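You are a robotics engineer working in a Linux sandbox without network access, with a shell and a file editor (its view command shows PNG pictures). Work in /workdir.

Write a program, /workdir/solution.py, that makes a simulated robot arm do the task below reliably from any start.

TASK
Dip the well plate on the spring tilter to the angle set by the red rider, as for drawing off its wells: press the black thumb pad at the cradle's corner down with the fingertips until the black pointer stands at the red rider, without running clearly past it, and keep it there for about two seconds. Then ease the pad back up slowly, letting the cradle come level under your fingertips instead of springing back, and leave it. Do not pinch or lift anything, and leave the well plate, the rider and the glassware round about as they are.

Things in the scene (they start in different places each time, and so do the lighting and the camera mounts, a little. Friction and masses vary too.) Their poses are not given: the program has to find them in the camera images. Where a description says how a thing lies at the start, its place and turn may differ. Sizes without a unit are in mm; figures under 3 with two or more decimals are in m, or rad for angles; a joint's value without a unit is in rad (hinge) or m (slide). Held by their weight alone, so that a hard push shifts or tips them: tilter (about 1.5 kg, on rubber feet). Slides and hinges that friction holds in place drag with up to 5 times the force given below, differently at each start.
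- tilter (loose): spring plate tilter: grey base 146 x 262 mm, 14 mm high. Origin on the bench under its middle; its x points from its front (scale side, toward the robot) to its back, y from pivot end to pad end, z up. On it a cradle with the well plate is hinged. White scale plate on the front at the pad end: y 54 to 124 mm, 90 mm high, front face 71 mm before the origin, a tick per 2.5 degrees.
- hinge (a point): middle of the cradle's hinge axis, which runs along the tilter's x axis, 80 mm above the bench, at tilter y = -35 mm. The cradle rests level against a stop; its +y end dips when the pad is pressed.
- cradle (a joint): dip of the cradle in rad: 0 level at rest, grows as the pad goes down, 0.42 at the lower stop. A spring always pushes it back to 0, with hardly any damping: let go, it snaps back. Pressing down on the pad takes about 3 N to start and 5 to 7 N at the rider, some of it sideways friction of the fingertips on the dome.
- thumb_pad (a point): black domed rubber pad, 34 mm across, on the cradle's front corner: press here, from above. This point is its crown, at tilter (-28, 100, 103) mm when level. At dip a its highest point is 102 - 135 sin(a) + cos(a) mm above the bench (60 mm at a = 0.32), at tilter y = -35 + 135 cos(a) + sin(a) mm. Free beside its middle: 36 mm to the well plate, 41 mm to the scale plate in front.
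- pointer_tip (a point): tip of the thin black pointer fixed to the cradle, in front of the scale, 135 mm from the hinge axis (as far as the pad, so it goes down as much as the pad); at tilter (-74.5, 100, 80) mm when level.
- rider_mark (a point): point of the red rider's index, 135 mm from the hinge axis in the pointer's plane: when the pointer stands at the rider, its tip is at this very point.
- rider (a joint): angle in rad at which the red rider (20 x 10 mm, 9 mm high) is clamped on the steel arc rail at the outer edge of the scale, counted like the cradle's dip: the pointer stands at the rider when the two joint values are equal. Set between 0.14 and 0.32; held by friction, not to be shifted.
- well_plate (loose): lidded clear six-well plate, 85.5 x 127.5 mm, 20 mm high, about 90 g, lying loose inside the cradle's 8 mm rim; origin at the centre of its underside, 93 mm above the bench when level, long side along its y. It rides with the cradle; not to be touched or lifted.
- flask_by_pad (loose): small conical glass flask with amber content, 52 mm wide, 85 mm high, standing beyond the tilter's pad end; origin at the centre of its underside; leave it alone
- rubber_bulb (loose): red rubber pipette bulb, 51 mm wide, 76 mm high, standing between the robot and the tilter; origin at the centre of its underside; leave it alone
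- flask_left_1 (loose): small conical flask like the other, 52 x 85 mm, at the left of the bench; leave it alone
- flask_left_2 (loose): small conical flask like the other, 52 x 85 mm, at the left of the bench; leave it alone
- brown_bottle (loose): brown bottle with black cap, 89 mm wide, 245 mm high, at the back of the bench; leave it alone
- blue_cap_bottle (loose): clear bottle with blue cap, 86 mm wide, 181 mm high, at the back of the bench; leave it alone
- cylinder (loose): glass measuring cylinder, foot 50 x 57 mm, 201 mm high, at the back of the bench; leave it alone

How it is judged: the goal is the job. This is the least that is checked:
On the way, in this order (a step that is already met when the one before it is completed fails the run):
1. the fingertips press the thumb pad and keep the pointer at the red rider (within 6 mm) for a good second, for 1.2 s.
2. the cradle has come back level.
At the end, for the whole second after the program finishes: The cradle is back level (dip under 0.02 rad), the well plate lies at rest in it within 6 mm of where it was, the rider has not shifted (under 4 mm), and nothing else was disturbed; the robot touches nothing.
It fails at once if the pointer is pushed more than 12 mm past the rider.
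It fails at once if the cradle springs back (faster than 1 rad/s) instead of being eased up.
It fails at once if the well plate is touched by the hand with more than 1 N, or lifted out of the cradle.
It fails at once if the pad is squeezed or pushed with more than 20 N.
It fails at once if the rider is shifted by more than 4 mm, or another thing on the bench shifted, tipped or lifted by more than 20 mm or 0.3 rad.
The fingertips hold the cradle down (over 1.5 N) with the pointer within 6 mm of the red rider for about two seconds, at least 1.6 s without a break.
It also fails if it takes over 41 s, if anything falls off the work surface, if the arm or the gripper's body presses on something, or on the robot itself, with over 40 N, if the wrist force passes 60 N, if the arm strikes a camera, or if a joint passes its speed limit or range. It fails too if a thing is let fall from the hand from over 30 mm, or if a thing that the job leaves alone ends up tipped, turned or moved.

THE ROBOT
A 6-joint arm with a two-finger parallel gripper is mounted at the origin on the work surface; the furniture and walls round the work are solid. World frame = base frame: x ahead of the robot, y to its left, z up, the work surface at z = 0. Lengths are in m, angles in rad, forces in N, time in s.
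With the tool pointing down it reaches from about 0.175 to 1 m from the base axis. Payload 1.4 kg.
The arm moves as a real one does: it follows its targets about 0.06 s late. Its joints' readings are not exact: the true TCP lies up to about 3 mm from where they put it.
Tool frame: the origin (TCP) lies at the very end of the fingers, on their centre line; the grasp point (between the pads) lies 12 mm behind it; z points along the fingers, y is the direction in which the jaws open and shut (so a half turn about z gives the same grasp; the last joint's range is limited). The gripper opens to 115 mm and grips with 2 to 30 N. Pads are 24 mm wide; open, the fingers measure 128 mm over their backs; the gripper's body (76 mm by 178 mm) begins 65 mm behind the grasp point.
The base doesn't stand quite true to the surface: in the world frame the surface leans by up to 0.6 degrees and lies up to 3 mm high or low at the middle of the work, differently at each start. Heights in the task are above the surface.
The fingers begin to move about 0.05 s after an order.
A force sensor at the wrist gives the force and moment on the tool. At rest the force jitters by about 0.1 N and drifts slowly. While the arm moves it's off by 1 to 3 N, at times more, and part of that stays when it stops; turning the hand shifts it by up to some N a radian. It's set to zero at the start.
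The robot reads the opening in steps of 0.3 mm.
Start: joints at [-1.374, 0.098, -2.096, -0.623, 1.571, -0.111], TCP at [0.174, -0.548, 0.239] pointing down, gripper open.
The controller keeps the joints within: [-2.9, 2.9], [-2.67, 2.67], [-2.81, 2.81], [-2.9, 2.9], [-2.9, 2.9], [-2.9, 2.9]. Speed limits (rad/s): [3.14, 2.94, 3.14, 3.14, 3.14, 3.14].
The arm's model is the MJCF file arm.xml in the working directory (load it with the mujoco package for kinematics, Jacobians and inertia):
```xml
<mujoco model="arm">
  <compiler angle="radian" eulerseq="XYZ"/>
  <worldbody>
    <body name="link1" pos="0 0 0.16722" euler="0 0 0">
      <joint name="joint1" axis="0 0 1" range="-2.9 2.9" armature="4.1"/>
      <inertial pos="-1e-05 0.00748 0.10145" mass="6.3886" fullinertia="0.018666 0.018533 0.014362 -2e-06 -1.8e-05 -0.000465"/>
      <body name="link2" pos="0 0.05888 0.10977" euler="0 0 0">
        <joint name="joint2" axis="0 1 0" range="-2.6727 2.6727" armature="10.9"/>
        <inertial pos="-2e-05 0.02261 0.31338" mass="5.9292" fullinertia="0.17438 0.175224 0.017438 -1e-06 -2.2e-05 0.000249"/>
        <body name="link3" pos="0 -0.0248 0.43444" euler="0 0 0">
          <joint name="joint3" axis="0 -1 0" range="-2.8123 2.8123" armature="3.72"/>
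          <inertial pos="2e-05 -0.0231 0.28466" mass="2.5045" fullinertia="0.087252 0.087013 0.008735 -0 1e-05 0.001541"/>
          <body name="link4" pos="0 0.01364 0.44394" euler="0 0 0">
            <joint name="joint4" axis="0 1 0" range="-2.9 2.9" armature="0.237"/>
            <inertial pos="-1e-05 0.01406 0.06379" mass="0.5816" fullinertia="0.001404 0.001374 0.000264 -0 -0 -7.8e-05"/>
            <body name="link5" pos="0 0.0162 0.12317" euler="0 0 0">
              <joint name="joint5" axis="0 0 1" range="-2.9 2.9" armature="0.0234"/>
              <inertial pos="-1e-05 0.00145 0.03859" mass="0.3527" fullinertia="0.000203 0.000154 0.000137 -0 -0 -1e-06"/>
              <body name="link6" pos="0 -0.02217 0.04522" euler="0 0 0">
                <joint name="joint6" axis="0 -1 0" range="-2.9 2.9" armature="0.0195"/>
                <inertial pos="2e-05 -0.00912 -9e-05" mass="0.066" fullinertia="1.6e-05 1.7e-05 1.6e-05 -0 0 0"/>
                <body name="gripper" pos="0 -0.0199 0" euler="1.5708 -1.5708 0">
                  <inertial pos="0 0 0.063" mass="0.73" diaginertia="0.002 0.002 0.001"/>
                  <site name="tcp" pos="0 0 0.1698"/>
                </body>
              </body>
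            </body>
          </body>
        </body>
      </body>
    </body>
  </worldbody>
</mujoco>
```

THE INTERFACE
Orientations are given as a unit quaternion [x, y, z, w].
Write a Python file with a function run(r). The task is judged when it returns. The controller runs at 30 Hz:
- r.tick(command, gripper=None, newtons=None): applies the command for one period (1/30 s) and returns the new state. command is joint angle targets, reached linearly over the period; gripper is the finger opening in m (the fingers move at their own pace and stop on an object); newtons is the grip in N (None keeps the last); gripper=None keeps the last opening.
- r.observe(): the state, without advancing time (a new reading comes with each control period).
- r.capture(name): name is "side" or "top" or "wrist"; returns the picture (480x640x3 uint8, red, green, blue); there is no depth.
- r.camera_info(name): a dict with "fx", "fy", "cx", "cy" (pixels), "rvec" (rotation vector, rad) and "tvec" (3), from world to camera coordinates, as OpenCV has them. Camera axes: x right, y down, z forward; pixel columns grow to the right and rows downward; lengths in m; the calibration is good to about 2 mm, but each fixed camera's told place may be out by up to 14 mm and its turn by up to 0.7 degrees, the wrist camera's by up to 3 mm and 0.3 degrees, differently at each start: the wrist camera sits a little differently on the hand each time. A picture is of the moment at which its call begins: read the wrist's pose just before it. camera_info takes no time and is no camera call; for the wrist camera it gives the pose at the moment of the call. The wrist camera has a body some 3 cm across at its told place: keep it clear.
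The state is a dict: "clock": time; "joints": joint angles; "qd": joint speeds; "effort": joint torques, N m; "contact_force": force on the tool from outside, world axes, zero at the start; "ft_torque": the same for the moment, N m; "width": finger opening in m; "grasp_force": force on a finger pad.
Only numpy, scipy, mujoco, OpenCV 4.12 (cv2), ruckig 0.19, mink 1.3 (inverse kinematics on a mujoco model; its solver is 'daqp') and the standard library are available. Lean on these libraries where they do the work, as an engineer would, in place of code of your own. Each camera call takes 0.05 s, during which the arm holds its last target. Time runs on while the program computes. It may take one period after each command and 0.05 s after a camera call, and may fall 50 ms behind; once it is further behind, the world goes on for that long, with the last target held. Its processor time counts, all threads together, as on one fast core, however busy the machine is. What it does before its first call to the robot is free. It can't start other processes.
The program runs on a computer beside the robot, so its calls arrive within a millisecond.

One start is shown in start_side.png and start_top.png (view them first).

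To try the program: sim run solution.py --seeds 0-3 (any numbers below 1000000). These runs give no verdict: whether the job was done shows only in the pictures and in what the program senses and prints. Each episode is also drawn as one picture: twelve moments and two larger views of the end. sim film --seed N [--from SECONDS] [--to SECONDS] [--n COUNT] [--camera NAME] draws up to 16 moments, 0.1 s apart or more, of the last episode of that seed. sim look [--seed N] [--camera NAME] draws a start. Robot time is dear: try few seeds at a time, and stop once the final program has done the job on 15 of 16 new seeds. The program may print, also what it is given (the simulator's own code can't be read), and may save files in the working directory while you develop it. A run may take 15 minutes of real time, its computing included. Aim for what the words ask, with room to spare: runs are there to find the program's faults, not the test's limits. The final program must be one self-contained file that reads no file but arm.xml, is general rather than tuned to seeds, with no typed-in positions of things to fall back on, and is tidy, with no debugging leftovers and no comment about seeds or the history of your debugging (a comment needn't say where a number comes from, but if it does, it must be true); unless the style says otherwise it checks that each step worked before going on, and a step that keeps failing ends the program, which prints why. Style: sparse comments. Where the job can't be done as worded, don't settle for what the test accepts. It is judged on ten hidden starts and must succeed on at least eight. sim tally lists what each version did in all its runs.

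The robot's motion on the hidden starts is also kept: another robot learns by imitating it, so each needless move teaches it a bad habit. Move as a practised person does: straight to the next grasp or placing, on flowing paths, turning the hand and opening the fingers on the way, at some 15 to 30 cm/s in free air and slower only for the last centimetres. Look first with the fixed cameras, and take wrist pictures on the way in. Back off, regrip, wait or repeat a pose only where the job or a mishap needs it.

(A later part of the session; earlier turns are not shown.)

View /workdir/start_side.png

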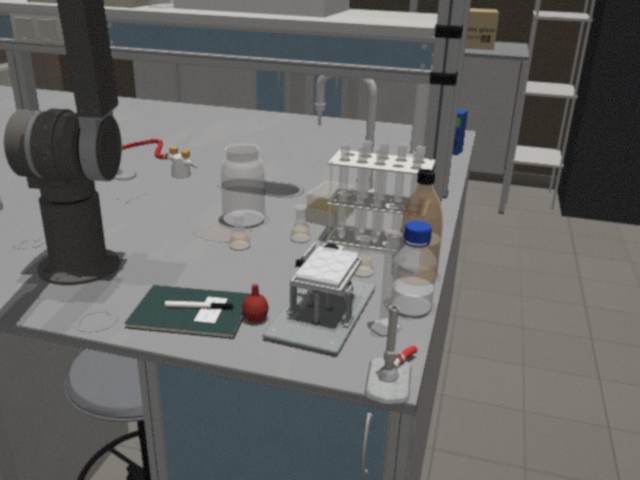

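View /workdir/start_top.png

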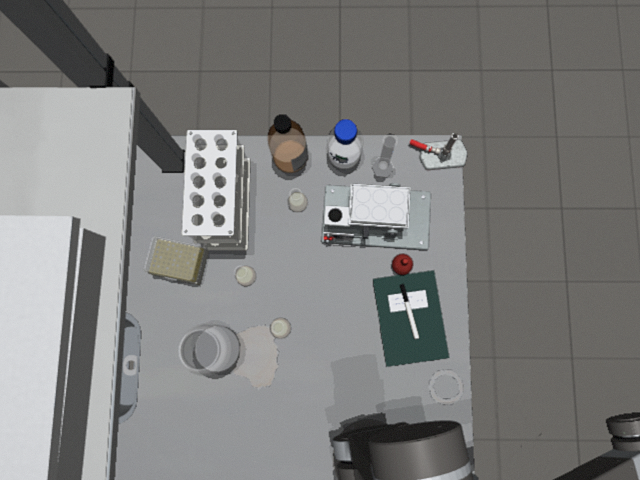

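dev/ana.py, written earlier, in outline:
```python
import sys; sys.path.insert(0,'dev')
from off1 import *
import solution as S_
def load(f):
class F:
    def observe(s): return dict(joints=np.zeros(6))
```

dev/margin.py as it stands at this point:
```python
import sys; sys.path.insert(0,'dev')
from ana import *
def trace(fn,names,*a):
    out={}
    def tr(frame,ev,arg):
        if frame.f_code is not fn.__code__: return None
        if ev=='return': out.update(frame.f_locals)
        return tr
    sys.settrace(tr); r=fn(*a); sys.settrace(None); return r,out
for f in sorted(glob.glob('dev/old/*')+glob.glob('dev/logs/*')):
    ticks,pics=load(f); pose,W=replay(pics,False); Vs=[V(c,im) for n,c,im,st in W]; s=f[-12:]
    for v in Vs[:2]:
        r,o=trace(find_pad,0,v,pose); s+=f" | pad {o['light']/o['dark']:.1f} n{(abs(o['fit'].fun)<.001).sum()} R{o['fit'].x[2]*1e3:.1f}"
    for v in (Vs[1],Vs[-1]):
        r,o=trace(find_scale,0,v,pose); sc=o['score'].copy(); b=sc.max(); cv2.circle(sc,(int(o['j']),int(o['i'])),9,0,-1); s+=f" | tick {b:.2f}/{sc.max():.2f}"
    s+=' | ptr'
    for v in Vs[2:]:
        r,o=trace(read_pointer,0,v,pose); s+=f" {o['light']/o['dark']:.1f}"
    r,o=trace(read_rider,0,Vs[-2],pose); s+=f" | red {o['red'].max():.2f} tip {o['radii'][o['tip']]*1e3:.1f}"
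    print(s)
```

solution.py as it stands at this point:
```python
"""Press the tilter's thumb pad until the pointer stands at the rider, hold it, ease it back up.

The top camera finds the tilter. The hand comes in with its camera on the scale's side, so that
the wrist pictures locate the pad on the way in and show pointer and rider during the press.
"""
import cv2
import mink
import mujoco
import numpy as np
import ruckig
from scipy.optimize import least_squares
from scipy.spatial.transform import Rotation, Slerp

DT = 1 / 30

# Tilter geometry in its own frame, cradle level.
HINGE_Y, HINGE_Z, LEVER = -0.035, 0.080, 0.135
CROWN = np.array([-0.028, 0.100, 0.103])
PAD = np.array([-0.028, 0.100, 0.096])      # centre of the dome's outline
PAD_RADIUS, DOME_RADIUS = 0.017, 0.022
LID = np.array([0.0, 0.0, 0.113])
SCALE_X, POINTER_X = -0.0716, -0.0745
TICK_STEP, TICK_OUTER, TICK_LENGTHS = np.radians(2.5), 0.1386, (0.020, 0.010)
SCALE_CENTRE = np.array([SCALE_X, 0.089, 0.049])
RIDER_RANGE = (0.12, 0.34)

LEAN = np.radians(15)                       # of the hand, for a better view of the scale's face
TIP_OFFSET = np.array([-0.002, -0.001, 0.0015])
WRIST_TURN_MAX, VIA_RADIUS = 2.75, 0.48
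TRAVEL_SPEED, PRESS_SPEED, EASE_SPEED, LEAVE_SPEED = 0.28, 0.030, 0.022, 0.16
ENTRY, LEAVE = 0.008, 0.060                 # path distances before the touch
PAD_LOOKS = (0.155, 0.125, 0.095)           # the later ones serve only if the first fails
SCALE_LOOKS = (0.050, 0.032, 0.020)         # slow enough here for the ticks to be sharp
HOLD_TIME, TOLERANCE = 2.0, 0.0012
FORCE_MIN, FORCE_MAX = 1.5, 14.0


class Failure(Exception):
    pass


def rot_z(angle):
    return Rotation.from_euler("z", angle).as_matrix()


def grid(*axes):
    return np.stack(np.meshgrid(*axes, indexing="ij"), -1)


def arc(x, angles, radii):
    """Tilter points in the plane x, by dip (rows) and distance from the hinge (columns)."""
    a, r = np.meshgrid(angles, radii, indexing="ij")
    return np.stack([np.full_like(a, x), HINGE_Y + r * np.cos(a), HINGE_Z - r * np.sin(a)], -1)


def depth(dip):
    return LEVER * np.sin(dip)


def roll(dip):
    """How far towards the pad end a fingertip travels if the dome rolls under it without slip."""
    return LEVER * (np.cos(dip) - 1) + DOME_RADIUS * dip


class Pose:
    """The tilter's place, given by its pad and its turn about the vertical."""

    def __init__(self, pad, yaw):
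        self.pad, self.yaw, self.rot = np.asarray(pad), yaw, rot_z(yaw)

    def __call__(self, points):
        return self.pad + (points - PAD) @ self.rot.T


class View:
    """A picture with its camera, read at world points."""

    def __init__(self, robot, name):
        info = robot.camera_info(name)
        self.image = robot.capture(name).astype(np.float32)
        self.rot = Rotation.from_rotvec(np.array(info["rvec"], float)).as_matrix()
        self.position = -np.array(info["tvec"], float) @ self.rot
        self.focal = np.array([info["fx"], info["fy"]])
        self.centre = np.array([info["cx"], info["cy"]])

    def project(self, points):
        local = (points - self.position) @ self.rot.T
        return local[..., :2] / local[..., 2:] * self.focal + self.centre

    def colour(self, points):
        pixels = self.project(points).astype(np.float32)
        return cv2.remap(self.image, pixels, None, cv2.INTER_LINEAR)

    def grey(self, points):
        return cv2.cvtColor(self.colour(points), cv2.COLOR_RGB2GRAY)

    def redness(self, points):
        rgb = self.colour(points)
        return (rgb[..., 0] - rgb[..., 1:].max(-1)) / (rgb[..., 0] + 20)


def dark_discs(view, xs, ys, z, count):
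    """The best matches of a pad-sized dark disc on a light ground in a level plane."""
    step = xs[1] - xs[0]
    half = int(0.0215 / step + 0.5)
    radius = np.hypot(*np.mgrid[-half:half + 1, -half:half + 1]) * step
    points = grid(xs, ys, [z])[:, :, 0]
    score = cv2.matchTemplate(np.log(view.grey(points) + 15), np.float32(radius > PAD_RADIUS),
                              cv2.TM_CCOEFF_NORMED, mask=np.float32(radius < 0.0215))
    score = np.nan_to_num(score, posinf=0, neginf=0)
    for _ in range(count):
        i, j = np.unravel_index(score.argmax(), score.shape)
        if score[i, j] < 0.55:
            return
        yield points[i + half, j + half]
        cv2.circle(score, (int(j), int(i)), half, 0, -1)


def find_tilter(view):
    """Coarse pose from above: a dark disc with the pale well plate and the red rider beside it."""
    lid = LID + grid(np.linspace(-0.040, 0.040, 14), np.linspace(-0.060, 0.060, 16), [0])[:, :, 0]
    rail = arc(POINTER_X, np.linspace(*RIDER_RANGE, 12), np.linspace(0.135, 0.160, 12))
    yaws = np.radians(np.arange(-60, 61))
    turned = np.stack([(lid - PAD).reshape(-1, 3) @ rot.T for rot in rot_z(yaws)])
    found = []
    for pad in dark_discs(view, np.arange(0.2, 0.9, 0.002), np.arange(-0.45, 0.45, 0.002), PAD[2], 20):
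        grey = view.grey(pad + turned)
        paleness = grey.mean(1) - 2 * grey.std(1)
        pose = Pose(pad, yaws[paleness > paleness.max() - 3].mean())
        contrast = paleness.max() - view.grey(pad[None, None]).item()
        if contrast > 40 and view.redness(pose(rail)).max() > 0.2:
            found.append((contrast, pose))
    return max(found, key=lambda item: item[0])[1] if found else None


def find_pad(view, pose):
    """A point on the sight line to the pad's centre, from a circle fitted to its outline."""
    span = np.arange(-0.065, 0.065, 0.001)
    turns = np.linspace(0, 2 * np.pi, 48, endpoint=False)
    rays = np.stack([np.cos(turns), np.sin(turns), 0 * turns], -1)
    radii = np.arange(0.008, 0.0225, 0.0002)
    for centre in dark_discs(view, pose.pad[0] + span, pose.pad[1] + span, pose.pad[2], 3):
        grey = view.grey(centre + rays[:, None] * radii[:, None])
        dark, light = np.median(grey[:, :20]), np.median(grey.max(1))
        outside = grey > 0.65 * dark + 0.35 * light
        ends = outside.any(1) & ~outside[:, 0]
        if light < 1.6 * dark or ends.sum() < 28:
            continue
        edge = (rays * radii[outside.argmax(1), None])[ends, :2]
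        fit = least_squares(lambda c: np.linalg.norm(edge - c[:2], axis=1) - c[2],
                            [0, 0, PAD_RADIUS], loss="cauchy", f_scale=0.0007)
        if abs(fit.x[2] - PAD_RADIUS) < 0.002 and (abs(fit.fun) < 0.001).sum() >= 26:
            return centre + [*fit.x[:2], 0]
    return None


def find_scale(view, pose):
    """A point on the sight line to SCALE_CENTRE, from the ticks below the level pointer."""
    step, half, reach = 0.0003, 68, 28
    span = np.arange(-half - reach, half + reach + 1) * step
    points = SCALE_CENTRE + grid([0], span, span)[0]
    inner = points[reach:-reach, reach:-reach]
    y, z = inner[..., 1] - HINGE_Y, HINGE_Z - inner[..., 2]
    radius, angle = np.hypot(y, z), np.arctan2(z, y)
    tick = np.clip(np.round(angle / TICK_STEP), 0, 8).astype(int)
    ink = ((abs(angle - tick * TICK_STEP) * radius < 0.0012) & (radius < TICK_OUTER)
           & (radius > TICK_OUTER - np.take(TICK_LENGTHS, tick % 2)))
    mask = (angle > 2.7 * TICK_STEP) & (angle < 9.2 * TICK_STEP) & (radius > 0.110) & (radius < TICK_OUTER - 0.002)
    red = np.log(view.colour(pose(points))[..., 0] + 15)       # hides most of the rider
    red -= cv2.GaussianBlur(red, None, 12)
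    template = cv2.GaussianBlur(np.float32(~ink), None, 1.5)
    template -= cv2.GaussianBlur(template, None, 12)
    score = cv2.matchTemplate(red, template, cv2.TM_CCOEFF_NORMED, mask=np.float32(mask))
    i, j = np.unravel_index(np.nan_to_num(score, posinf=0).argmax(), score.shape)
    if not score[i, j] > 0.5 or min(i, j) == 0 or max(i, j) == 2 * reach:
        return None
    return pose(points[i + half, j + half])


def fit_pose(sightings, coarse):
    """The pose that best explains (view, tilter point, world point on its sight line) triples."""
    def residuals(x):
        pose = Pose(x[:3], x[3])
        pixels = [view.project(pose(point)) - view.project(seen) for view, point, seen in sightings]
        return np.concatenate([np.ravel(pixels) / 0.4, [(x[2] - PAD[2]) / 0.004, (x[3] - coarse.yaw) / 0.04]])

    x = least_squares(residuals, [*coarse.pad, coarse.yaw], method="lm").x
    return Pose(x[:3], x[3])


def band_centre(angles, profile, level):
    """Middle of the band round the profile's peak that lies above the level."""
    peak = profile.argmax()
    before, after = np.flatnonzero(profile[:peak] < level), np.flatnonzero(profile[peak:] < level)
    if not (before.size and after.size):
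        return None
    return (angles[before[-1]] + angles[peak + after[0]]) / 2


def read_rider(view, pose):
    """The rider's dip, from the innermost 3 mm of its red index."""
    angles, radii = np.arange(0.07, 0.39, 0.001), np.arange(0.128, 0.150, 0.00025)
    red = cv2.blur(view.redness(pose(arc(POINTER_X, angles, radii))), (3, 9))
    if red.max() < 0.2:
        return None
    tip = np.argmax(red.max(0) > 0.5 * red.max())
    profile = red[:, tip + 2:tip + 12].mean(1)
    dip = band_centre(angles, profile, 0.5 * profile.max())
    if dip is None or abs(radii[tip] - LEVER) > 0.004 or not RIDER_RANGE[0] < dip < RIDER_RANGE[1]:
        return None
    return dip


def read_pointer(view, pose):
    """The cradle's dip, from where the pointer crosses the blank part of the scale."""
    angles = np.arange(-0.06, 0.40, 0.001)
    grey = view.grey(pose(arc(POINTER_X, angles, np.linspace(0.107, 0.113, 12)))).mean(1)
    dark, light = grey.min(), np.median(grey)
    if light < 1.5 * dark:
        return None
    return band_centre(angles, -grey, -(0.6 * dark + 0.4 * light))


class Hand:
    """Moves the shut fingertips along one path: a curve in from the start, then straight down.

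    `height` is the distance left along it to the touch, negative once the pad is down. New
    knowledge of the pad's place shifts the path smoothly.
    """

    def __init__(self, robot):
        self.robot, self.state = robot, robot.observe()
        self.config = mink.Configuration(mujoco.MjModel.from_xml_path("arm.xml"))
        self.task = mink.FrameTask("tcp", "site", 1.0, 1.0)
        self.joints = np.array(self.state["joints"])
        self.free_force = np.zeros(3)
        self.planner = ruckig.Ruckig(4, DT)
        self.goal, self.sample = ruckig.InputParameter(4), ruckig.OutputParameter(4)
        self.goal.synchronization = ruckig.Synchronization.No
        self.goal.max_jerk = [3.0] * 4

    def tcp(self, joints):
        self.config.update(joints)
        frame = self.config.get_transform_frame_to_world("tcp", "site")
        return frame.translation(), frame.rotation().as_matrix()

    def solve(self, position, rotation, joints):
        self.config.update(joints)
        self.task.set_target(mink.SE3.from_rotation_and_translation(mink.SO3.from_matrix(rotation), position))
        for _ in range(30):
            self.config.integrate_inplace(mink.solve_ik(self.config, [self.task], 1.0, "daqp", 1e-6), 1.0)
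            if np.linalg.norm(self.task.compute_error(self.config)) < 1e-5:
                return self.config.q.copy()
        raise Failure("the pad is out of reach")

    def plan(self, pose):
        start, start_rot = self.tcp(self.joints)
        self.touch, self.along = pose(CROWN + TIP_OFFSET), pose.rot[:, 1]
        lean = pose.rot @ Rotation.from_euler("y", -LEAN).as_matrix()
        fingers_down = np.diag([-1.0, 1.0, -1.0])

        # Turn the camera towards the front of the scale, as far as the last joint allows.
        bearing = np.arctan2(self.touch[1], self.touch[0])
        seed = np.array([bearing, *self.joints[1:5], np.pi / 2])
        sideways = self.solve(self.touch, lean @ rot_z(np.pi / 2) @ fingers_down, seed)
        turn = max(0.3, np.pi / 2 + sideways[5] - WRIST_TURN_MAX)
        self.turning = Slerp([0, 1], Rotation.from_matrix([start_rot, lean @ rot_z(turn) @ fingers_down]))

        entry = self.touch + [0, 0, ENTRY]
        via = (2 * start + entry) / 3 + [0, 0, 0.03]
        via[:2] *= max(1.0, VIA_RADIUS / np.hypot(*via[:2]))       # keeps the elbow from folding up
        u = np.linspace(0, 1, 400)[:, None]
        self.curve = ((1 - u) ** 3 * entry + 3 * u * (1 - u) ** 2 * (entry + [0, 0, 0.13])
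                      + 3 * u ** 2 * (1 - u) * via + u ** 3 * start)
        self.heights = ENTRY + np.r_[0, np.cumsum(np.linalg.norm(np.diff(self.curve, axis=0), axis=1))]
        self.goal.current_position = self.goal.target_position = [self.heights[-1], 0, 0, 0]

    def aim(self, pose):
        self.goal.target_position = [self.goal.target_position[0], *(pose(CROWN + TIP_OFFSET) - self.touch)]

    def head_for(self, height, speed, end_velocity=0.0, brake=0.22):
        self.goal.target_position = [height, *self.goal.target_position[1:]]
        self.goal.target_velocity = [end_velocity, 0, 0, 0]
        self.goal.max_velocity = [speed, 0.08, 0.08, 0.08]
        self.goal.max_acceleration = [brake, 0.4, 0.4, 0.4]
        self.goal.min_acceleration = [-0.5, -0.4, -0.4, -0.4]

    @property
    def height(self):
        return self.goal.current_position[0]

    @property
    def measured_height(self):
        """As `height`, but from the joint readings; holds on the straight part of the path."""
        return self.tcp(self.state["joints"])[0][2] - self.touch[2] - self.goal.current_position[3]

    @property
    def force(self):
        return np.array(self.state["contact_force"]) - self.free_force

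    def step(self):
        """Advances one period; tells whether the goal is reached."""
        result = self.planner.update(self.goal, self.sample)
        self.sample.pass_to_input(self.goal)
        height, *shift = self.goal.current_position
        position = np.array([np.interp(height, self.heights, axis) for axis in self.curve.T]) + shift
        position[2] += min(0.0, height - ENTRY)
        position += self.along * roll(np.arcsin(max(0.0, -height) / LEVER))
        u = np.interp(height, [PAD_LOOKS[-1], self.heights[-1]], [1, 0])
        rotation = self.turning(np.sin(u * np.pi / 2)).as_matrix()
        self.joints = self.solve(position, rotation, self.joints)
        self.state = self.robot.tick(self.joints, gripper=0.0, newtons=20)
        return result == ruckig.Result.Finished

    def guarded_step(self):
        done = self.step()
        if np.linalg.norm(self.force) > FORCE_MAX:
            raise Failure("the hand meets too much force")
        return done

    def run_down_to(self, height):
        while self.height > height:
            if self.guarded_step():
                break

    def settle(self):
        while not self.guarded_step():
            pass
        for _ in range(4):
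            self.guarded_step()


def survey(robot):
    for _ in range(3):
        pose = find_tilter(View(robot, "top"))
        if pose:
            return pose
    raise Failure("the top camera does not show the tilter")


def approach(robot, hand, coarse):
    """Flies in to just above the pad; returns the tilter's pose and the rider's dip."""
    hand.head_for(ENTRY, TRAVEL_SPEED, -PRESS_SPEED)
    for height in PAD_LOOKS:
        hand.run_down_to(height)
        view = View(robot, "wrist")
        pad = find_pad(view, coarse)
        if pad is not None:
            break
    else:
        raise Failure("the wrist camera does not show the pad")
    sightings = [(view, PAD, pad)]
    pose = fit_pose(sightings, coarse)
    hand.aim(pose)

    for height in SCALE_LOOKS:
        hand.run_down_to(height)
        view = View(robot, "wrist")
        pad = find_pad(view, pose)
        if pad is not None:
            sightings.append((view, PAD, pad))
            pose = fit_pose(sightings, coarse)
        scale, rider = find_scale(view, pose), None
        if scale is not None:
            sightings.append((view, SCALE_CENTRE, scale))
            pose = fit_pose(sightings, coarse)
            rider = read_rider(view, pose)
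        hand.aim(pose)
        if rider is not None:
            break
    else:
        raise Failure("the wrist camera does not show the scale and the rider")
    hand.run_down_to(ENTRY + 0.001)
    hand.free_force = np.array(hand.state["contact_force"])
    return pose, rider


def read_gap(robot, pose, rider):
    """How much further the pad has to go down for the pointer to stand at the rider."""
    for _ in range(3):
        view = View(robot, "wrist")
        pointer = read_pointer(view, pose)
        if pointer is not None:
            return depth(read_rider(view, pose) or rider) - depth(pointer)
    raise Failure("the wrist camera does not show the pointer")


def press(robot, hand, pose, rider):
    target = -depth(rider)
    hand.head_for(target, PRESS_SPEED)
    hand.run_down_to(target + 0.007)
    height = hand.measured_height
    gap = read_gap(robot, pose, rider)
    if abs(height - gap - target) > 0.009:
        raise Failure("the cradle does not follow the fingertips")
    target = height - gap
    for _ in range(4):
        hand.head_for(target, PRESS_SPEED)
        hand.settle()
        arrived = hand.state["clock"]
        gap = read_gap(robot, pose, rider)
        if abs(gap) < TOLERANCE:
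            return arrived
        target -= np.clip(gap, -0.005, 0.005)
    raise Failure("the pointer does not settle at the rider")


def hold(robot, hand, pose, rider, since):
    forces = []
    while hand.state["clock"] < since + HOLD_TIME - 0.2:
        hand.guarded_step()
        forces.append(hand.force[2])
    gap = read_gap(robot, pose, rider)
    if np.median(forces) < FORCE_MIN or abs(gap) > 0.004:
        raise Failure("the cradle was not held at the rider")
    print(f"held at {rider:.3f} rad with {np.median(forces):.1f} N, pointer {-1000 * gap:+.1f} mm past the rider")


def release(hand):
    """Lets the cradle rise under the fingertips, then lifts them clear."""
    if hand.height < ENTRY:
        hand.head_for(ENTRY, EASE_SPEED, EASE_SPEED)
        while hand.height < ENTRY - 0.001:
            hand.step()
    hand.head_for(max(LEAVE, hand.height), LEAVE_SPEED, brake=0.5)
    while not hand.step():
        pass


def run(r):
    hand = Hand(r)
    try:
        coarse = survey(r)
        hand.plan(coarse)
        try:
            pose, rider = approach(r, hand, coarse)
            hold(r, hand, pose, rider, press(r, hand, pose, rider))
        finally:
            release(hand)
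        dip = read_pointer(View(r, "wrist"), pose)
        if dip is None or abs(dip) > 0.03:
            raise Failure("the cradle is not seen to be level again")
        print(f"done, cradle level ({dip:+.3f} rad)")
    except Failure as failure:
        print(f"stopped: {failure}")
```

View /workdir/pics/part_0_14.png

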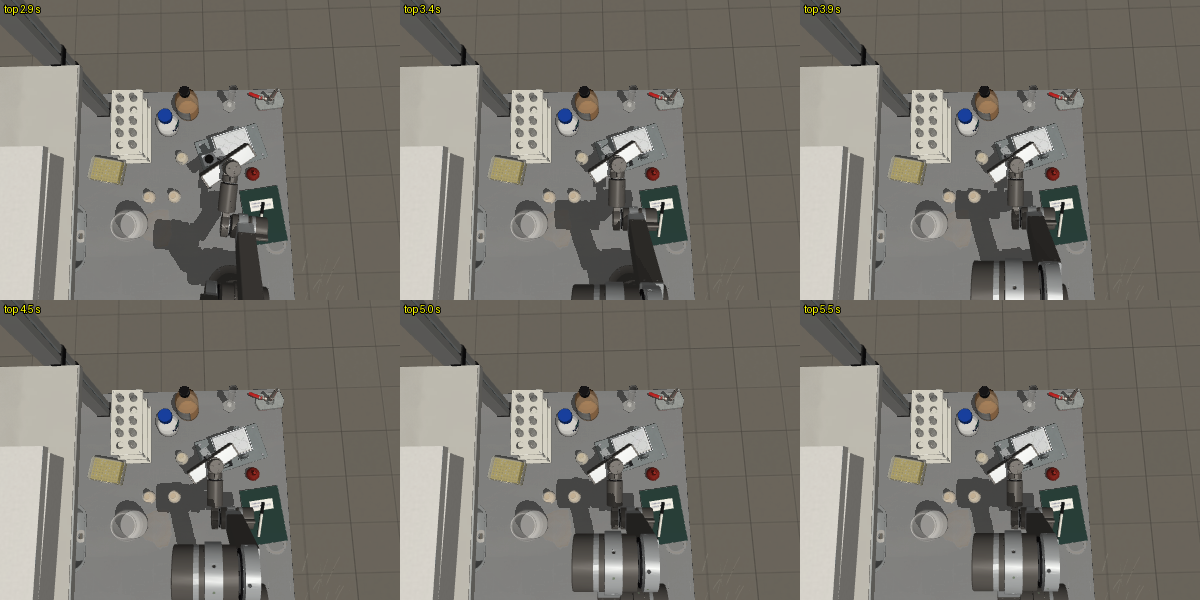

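```bash
cd /workdir; python - <<'E'
s=open('solution.py').read()
def rep(a,b):
    global s
    assert s.count(a)==1,a
    s=s.replace(a,b)
rep("0.0003, 68, 28","0.0003, 68, 36")
rep("score[i, j] > 0.5 or","score[i, j] > 0.6 or")
rep("abs(fit.x[2] - PAD_RADIUS) < 0.002","abs(fit.x[2] - PAD_RADIUS) < 0.003")
rep("light < 1.5 * dark","light < 1.35 * dark")
rep("light < 1.6 * dark","light < 1.4 * dark")
rep("HOLD_TIME, TOLERANCE = 2.0, 0.0012","HOLD_TIME, SETTLE_PERIODS, TOLERANCE = 2.0, 4, 0.0012")
rep("        for _ in range(4):\n            self.guarded_step()","        for _ in range(SETTLE_PERIODS):\n            self.guarded_step()")
rep('arrived = hand.state["clock"]\n','arrived = hand.state["clock"] - SETTLE_PERIODS * DT\n')
rep("since + HOLD_TIME - 0.2","since + HOLD_TIME")
rep("def press(robot, hand, pose, rider):\n",'def press(robot, hand, pose, rider):\n    """Brings the pointer to the rider; returns the time at which it got there."""\n')
rep("            hold(r, hand, pose, rider, press(r, hand, pose, rider))\n","            arrived = press(r, hand, pose, rider)\n            hold(r, hand, pose, rider, arrived)\n")
rep("# hides most of the rider","# the rider is faint in this channel")
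rep("# Tilter geometry in its own frame, cradle level.","# Tilter geometry in its own frame, cradle level; tick and outline sizes are read off pictures.")
open('solution.py','w').write(s)
E
python dev/margin.py | cut -c1-100 | head -5
python - <<'E'
import sys; sys.path.insert(0,'dev')
from ana import *
for f in sorted(glob.glob('dev/logs/*')):
    ticks,pics=load(f); pose,W=replay(pics,False); a,b=V(*W[1][1:3]),V(*W[-1][1:3])
    P=pose(grid(np.arange(-.036,.012,.0002),np.arange(-.055,.04,.0002),[.113])[:,:,0])
    hp=lambda g:cv2.GaussianBlur(g,None,2)-cv2.GaussianBlur(g,None,12)
    sc=cv2.matchTemplate(hp(b.grey(P)),hp(a.grey(P))[35:-35,35:-35],cv2.TM_CCOEFF_NORMED); i,j=np.unravel_index(sc.argmax(),sc.shape)
    print('plate shift mm',(i-35)*.2,(j-35)*.2,round(float(sc.max()),2),'tilter',((find_pad(b,pose)-find_pad(a,pose))*1e3).round(1),'rider mm',round(135*(read_rider(b,pose)-read_rider(a,pose)),1))
E
cat solution.py
```

```text
6462.730.pkl | pad 3.0 n48 R17.2 | pad 2.3 n48 R17.2 | tick 0.85/0.69 | tick 0.84/0.67 | ptr 2.7 2.7
6463.104.pkl | pad 4.7 n48 R17.1 | pad 4.8 n48 R17.0 | tick 0.90/0.75 | tick 0.90/0.76 | ptr 6.1 5.9
6469.814.pkl | pad 5.3 n48 R16.2 | pad 5.6 n48 R16.7 | tick 0.88/0.72 | tick 0.91/0.76 | ptr 5.9 5.6
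6470.568.pkl | pad 4.9 n48 R16.8 | pad 5.4 n48 R16.9 | tick 0.91/0.74 | tick 0.90/0.76 | ptr 5.2 5.6
6475.679.pkl | pad 4.4 n48 R17.1 | pad 4.8 n47 R17.4 | tick 0.88/0.75 | tick 0.88/0.73 | ptr 5.5 5.4
plate shift mm 0.0 0.0 0.99 tilter [-0.1 -0.1  0. ] rider mm -0.1
plate shift mm 0.0 2.2 0.99 tilter [ 0. -0.  0.] rider mm 0.2
plate shift mm 0.0 -1.2000000000000002 0.94 tilter [ 0.  -0.8  0. ] rider mm 0.8
plate shift mm 0.2 -0.6000000000000001 0.99 tilter [ 0.  -0.1  0. ] rider mm 0.2
plate shift mm 0.0 0.0 0.99 tilter [ 0.1 -0.1  0. ] rider mm 0.1
"""Press the tilter's thumb pad until the pointer stands at the rider, hold it, ease it back up.

The top camera finds the tilter. The hand comes in with its camera on the scale's side, so that
the wrist pictures locate the pad on the way in and show pointer and rider during the press.
"""
import cv2
import mink
import mujoco
import numpy as np
import ruckig
from scipy.optimize import least_squares
from scipy.spatial.transform import Rotation, Slerp

DT = 1 / 30

# Tilter geometry in its own frame, cradle level; tick and outline sizes are read off pictures.
HINGE_Y, HINGE_Z, LEVER = -0.035, 0.080, 0.135
CROWN = np.array([-0.028, 0.100, 0.103])
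PAD = np.array([-0.028, 0.100, 0.096])      # centre of the dome's outline
PAD_RADIUS, DOME_RADIUS = 0.017, 0.022
LID = np.array([0.0, 0.0, 0.113])
SCALE_X, POINTER_X = -0.0716, -0.0745
TICK_STEP, TICK_OUTER, TICK_LENGTHS = np.radians(2.5), 0.1386, (0.020, 0.010)
SCALE_CENTRE = np.array([SCALE_X, 0.089, 0.049])
RIDER_RANGE = (0.12, 0.34)

LEAN = np.radians(15)                       # of the hand, for a better view of the scale's face
TIP_OFFSET = np.array([-0.002, -0.001, 0.0015])
WRIST_TURN_MAX, VIA_RADIUS = 2.75, 0.48
TRAVEL_SPEED, PRESS_SPEED, EASE_SPEED, LEAVE_SPEED = 0.28, 0.030, 0.022, 0.16
ENTRY, LEAVE = 0.008, 0.060                 # path distances before the touch
PAD_LOOKS = (0.155, 0.125, 0.095)           # the later ones serve only if the first fails
SCALE_LOOKS = (0.050, 0.032, 0.020)         # slow enough here for the ticks to be sharp
HOLD_TIME, SETTLE_PERIODS, TOLERANCE = 2.0, 4, 0.0012
FORCE_MIN, FORCE_MAX = 1.5, 14.0


class Failure(Exception):
    pass


def rot_z(angle):
    return Rotation.from_euler("z", angle).as_matrix()


def grid(*axes):
    return np.stack(np.meshgrid(*axes, indexing="ij"), -1)


def arc(x, angles, radii):
    """Tilter points in the plane x, by dip (rows) and distance from the hinge (columns)."""
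    a, r = np.meshgrid(angles, radii, indexing="ij")
    return np.stack([np.full_like(a, x), HINGE_Y + r * np.cos(a), HINGE_Z - r * np.sin(a)], -1)


def depth(dip):
    return LEVER * np.sin(dip)


def roll(dip):
    """How far towards the pad end a fingertip travels if the dome rolls under it without slip."""
    return LEVER * (np.cos(dip) - 1) + DOME_RADIUS * dip


class Pose:
    """The tilter's place, given by its pad and its turn about the vertical."""

    def __init__(self, pad, yaw):
        self.pad, self.yaw, self.rot = np.asarray(pad), yaw, rot_z(yaw)

    def __call__(self, points):
        return self.pad + (points - PAD) @ self.rot.T


class View:
    """A picture with its camera, read at world points."""

    def __init__(self, robot, name):
        info = robot.camera_info(name)
        self.image = robot.capture(name).astype(np.float32)
        self.rot = Rotation.from_rotvec(np.array(info["rvec"], float)).as_matrix()
        self.position = -np.array(info["tvec"], float) @ self.rot
        self.focal = np.array([info["fx"], info["fy"]])
        self.centre = np.array([info["cx"], info["cy"]])

    def project(self, points):
        local = (points - self.position) @ self.rot.T
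        return local[..., :2] / local[..., 2:] * self.focal + self.centre

    def colour(self, points):
        pixels = self.project(points).astype(np.float32)
        return cv2.remap(self.image, pixels, None, cv2.INTER_LINEAR)

    def grey(self, points):
        return cv2.cvtColor(self.colour(points), cv2.COLOR_RGB2GRAY)

    def redness(self, points):
        rgb = self.colour(points)
        return (rgb[..., 0] - rgb[..., 1:].max(-1)) / (rgb[..., 0] + 20)


def dark_discs(view, xs, ys, z, count):
    """The best matches of a pad-sized dark disc on a light ground in a level plane."""
    step = xs[1] - xs[0]
    half = int(0.0215 / step + 0.5)
    radius = np.hypot(*np.mgrid[-half:half + 1, -half:half + 1]) * step
    points = grid(xs, ys, [z])[:, :, 0]
    score = cv2.matchTemplate(np.log(view.grey(points) + 15), np.float32(radius > PAD_RADIUS),
                              cv2.TM_CCOEFF_NORMED, mask=np.float32(radius < 0.0215))
    score = np.nan_to_num(score, posinf=0, neginf=0)
    for _ in range(count):
        i, j = np.unravel_index(score.argmax(), score.shape)
        if score[i, j] < 0.55:
            return
        yield points[i + half, j + half]
        cv2.circle(score, (int(j), int(i)), half, 0, -1)


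def find_tilter(view):
    """Coarse pose from above: a dark disc with the pale well plate and the red rider beside it."""
    lid = LID + grid(np.linspace(-0.040, 0.040, 14), np.linspace(-0.060, 0.060, 16), [0])[:, :, 0]
    rail = arc(POINTER_X, np.linspace(*RIDER_RANGE, 12), np.linspace(0.135, 0.160, 12))
    yaws = np.radians(np.arange(-60, 61))
    turned = np.stack([(lid - PAD).reshape(-1, 3) @ rot.T for rot in rot_z(yaws)])
    found = []
    for pad in dark_discs(view, np.arange(0.2, 0.9, 0.002), np.arange(-0.45, 0.45, 0.002), PAD[2], 20):
        grey = view.grey(pad + turned)
        paleness = grey.mean(1) - 2 * grey.std(1)
        pose = Pose(pad, yaws[paleness > paleness.max() - 3].mean())
        contrast = paleness.max() - view.grey(pad[None, None]).item()
        if contrast > 40 and view.redness(pose(rail)).max() > 0.2:
            found.append((contrast, pose))
    return max(found, key=lambda item: item[0])[1] if found else None


def find_pad(view, pose):
    """A point on the sight line to the pad's centre, from a circle fitted to its outline."""
    span = np.arange(-0.065, 0.065, 0.001)
    turns = np.linspace(0, 2 * np.pi, 48, endpoint=False)
    rays = np.stack([np.cos(turns), np.sin(turns), 0 * turns], -1)
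    radii = np.arange(0.008, 0.0225, 0.0002)
    for centre in dark_discs(view, pose.pad[0] + span, pose.pad[1] + span, pose.pad[2], 3):
        grey = view.grey(centre + rays[:, None] * radii[:, None])
        dark, light = np.median(grey[:, :20]), np.median(grey.max(1))
        outside = grey > 0.65 * dark + 0.35 * light
        ends = outside.any(1) & ~outside[:, 0]
        if light < 1.4 * dark or ends.sum() < 28:
            continue
        edge = (rays * radii[outside.argmax(1), None])[ends, :2]
        fit = least_squares(lambda c: np.linalg.norm(edge - c[:2], axis=1) - c[2],
                            [0, 0, PAD_RADIUS], loss="cauchy", f_scale=0.0007)
        if abs(fit.x[2] - PAD_RADIUS) < 0.003 and (abs(fit.fun) < 0.001).sum() >= 26:
            return centre + [*fit.x[:2], 0]
    return None


def find_scale(view, pose):
    """A point on the sight line to SCALE_CENTRE, from the ticks below the level pointer."""
    step, half, reach = 0.0003, 68, 36
    span = np.arange(-half - reach, half + reach + 1) * step
    points = SCALE_CENTRE + grid([0], span, span)[0]
    inner = points[reach:-reach, reach:-reach]
    y, z = inner[..., 1] - HINGE_Y, HINGE_Z - inner[..., 2]
    radius, angle = np.hypot(y, z), np.arctan2(z, y)
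    tick = np.clip(np.round(angle / TICK_STEP), 0, 8).astype(int)
    ink = ((abs(angle - tick * TICK_STEP) * radius < 0.0012) & (radius < TICK_OUTER)
           & (radius > TICK_OUTER - np.take(TICK_LENGTHS, tick % 2)))
    mask = (angle > 2.7 * TICK_STEP) & (angle < 9.2 * TICK_STEP) & (radius > 0.110) & (radius < TICK_OUTER - 0.002)
    red = np.log(view.colour(pose(points))[..., 0] + 15)       # the rider is faint in this channel
    red -= cv2.GaussianBlur(red, None, 12)
    template = cv2.GaussianBlur(np.float32(~ink), None, 1.5)
    template -= cv2.GaussianBlur(template, None, 12)
    score = cv2.matchTemplate(red, template, cv2.TM_CCOEFF_NORMED, mask=np.float32(mask))
    i, j = np.unravel_index(np.nan_to_num(score, posinf=0).argmax(), score.shape)
    if not score[i, j] > 0.6 or min(i, j) == 0 or max(i, j) == 2 * reach:
        return None
    return pose(points[i + half, j + half])


def fit_pose(sightings, coarse):
    """The pose that best explains (view, tilter point, world point on its sight line) triples."""
    def residuals(x):
        pose = Pose(x[:3], x[3])
        pixels = [view.project(pose(point)) - view.project(seen) for view, point, seen in sightings]
        return np.concatenate([np.ravel(pixels) / 0.4, [(x[2] - PAD[2]) / 0.004, (x[3] - coarse.yaw) / 0.04]])

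    x = least_squares(residuals, [*coarse.pad, coarse.yaw], method="lm").x
    return Pose(x[:3], x[3])


def band_centre(angles, profile, level):
    """Middle of the band round the profile's peak that lies above the level."""
    peak = profile.argmax()
    before, after = np.flatnonzero(profile[:peak] < level), np.flatnonzero(profile[peak:] < level)
    if not (before.size and after.size):
        return None
    return (angles[before[-1]] + angles[peak + after[0]]) / 2


def read_rider(view, pose):
    """The rider's dip, from the innermost 3 mm of its red index."""
    angles, radii = np.arange(0.07, 0.39, 0.001), np.arange(0.128, 0.150, 0.00025)
    red = cv2.blur(view.redness(pose(arc(POINTER_X, angles, radii))), (3, 9))
    if red.max() < 0.2:
        return None
    tip = np.argmax(red.max(0) > 0.5 * red.max())
    profile = red[:, tip + 2:tip + 12].mean(1)
    dip = band_centre(angles, profile, 0.5 * profile.max())
    if dip is None or abs(radii[tip] - LEVER) > 0.004 or not RIDER_RANGE[0] < dip < RIDER_RANGE[1]:
        return None
    return dip


def read_pointer(view, pose):
    """The cradle's dip, from where the pointer crosses the blank part of the scale."""
    angles = np.arange(-0.06, 0.40, 0.001)
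    grey = view.grey(pose(arc(POINTER_X, angles, np.linspace(0.107, 0.113, 12)))).mean(1)
    dark, light = grey.min(), np.median(grey)
    if light < 1.35 * dark:
        return None
    return band_centre(angles, -grey, -(0.6 * dark + 0.4 * light))


class Hand:
    """Moves the shut fingertips along one path: a curve in from the start, then straight down.

    `height` is the distance left along it to the touch, negative once the pad is down. New
    knowledge of the pad's place shifts the path smoothly.
    """

    def __init__(self, robot):
        self.robot, self.state = robot, robot.observe()
        self.config = mink.Configuration(mujoco.MjModel.from_xml_path("arm.xml"))
        self.task = mink.FrameTask("tcp", "site", 1.0, 1.0)
        self.joints = np.array(self.state["joints"])
        self.free_force = np.zeros(3)
        self.planner = ruckig.Ruckig(4, DT)
        self.goal, self.sample = ruckig.InputParameter(4), ruckig.OutputParameter(4)
        self.goal.synchronization = ruckig.Synchronization.No
        self.goal.max_jerk = [3.0] * 4

    def tcp(self, joints):
        self.config.update(joints)
        frame = self.config.get_transform_frame_to_world("tcp", "site")
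        return frame.translation(), frame.rotation().as_matrix()

    def solve(self, position, rotation, joints):
        self.config.update(joints)
        self.task.set_target(mink.SE3.from_rotation_and_translation(mink.SO3.from_matrix(rotation), position))
        for _ in range(30):
            self.config.integrate_inplace(mink.solve_ik(self.config, [self.task], 1.0, "daqp", 1e-6), 1.0)
            if np.linalg.norm(self.task.compute_error(self.config)) < 1e-5:
                return self.config.q.copy()
        raise Failure("the pad is out of reach")

    def plan(self, pose):
        start, start_rot = self.tcp(self.joints)
        self.touch, self.along = pose(CROWN + TIP_OFFSET), pose.rot[:, 1]
        lean = pose.rot @ Rotation.from_euler("y", -LEAN).as_matrix()
        fingers_down = np.diag([-1.0, 1.0, -1.0])

        # Turn the camera towards the front of the scale, as far as the last joint allows.
        bearing = np.arctan2(self.touch[1], self.touch[0])
        seed = np.array([bearing, *self.joints[1:5], np.pi / 2])
        sideways = self.solve(self.touch, lean @ rot_z(np.pi / 2) @ fingers_down, seed)
        turn = max(0.3, np.pi / 2 + sideways[5] - WRIST_TURN_MAX)
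        self.turning = Slerp([0, 1], Rotation.from_matrix([start_rot, lean @ rot_z(turn) @ fingers_down]))

        entry = self.touch + [0, 0, ENTRY]
        via = (2 * start + entry) / 3 + [0, 0, 0.03]
        via[:2] *= max(1.0, VIA_RADIUS / np.hypot(*via[:2]))       # keeps the elbow from folding up
        u = np.linspace(0, 1, 400)[:, None]
        self.curve = ((1 - u) ** 3 * entry + 3 * u * (1 - u) ** 2 * (entry + [0, 0, 0.13])
                      + 3 * u ** 2 * (1 - u) * via + u ** 3 * start)
        self.heights = ENTRY + np.r_[0, np.cumsum(np.linalg.norm(np.diff(self.curve, axis=0), axis=1))]
        self.goal.current_position = self.goal.target_position = [self.heights[-1], 0, 0, 0]

    def aim(self, pose):
        self.goal.target_position = [self.goal.target_position[0], *(pose(CROWN + TIP_OFFSET) - self.touch)]

    def head_for(self, height, speed, end_velocity=0.0, brake=0.22):
        self.goal.target_position = [height, *self.goal.target_position[1:]]
        self.goal.target_velocity = [end_velocity, 0, 0, 0]
        self.goal.max_velocity = [speed, 0.08, 0.08, 0.08]
        self.goal.max_acceleration = [brake, 0.4, 0.4, 0.4]
        self.goal.min_acceleration = [-0.5, -0.4, -0.4, -0.4]

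    @property
    def height(self):
        return self.goal.current_position[0]

    @property
    def measured_height(self):
        """As `height`, but from the joint readings; holds on the straight part of the path."""
        return self.tcp(self.state["joints"])[0][2] - self.touch[2] - self.goal.current_position[3]

    @property
    def force(self):
        return np.array(self.state["contact_force"]) - self.free_force

    def step(self):
        """Advances one period; tells whether the goal is reached."""
        result = self.planner.update(self.goal, self.sample)
        self.sample.pass_to_input(self.goal)
        height, *shift = self.goal.current_position
        position = np.array([np.interp(height, self.heights, axis) for axis in self.curve.T]) + shift
        position[2] += min(0.0, height - ENTRY)
        position += self.along * roll(np.arcsin(max(0.0, -height) / LEVER))
        u = np.interp(height, [PAD_LOOKS[-1], self.heights[-1]], [1, 0])
        rotation = self.turning(np.sin(u * np.pi / 2)).as_matrix()
        self.joints = self.solve(position, rotation, self.joints)
        self.state = self.robot.tick(self.joints, gripper=0.0, newtons=20)
        return result == ruckig.Result.Finished

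    def guarded_step(self):
        done = self.step()
        if np.linalg.norm(self.force) > FORCE_MAX:
            raise Failure("the hand meets too much force")
        return done

    def run_down_to(self, height):
        while self.height > height:
            if self.guarded_step():
                break

    def settle(self):
        while not self.guarded_step():
            pass
        for _ in range(SETTLE_PERIODS):
            self.guarded_step()


def survey(robot):
    for _ in range(3):
        pose = find_tilter(View(robot, "top"))
        if pose:
            return pose
    raise Failure("the top camera does not show the tilter")


def approach(robot, hand, coarse):
    """Flies in to just above the pad; returns the tilter's pose and the rider's dip."""
    hand.head_for(ENTRY, TRAVEL_SPEED, -PRESS_SPEED)
    for height in PAD_LOOKS:
        hand.run_down_to(height)
        view = View(robot, "wrist")
        pad = find_pad(view, coarse)
        if pad is not None:
            break
    else:
        raise Failure("the wrist camera does not show the pad")
    sightings = [(view, PAD, pad)]
    pose = fit_pose(sightings, coarse)
    hand.aim(pose)

    for height in SCALE_LOOKS:
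        hand.run_down_to(height)
        view = View(robot, "wrist")
        pad = find_pad(view, pose)
        if pad is not None:
            sightings.append((view, PAD, pad))
            pose = fit_pose(sightings, coarse)
        scale, rider = find_scale(view, pose), None
        if scale is not None:
            sightings.append((view, SCALE_CENTRE, scale))
            pose = fit_pose(sightings, coarse)
            rider = read_rider(view, pose)
        hand.aim(pose)
        if rider is not None:
            break
    else:
        raise Failure("the wrist camera does not show the scale and the rider")
    hand.run_down_to(ENTRY + 0.001)
    hand.free_force = np.array(hand.state["contact_force"])
    return pose, rider


def read_gap(robot, pose, rider):
    """How much further the pad has to go down for the pointer to stand at the rider."""
    for _ in range(3):
        view = View(robot, "wrist")
        pointer = read_pointer(view, pose)
        if pointer is not None:
            return depth(read_rider(view, pose) or rider) - depth(pointer)
    raise Failure("the wrist camera does not show the pointer")


def press(robot, hand, pose, rider):
    """Brings the pointer to the rider; returns the time at which it got there."""
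    target = -depth(rider)
    hand.head_for(target, PRESS_SPEED)
    hand.run_down_to(target + 0.007)
    height = hand.measured_height
    gap = read_gap(robot, pose, rider)
    if abs(height - gap - target) > 0.009:
        raise Failure("the cradle does not follow the fingertips")
    target = height - gap
    for _ in range(4):
        hand.head_for(target, PRESS_SPEED)
        hand.settle()
        arrived = hand.state["clock"] - SETTLE_PERIODS * DT
        gap = read_gap(robot, pose, rider)
        if abs(gap) < TOLERANCE:
            return arrived
        target -= np.clip(gap, -0.005, 0.005)
    raise Failure("the pointer does not settle at the rider")


def hold(robot, hand, pose, rider, since):
    forces = []
    while hand.state["clock"] < since + HOLD_TIME:
        hand.guarded_step()
        forces.append(hand.force[2])
    gap = read_gap(robot, pose, rider)
    if np.median(forces) < FORCE_MIN or abs(gap) > 0.004:
        raise Failure("the cradle was not held at the rider")
    print(f"held at {rider:.3f} rad with {np.median(forces):.1f} N, pointer {-1000 * gap:+.1f} mm past the rider")


def release(hand):
    """Lets the cradle rise under the fingertips, then lifts them clear."""
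    if hand.height < ENTRY:
        hand.head_for(ENTRY, EASE_SPEED, EASE_SPEED)
        while hand.height < ENTRY - 0.001:
            hand.step()
    hand.head_for(max(LEAVE, hand.height), LEAVE_SPEED, brake=0.5)
    while not hand.step():
        pass


def run(r):
    hand = Hand(r)
    try:
        coarse = survey(r)
        hand.plan(coarse)
        try:
            pose, rider = approach(r, hand, coarse)
            arrived = press(r, hand, pose, rider)
            hold(r, hand, pose, rider, arrived)
        finally:
            release(hand)
        dip = read_pointer(View(r, "wrist"), pose)
        if dip is None or abs(dip) > 0.03:
            raise Failure("the cradle is not seen to be level again")
        print(f"done, cradle level ({dip:+.3f} rad)")
    except Failure as failure:
        print(f"stopped: {failure}")
```

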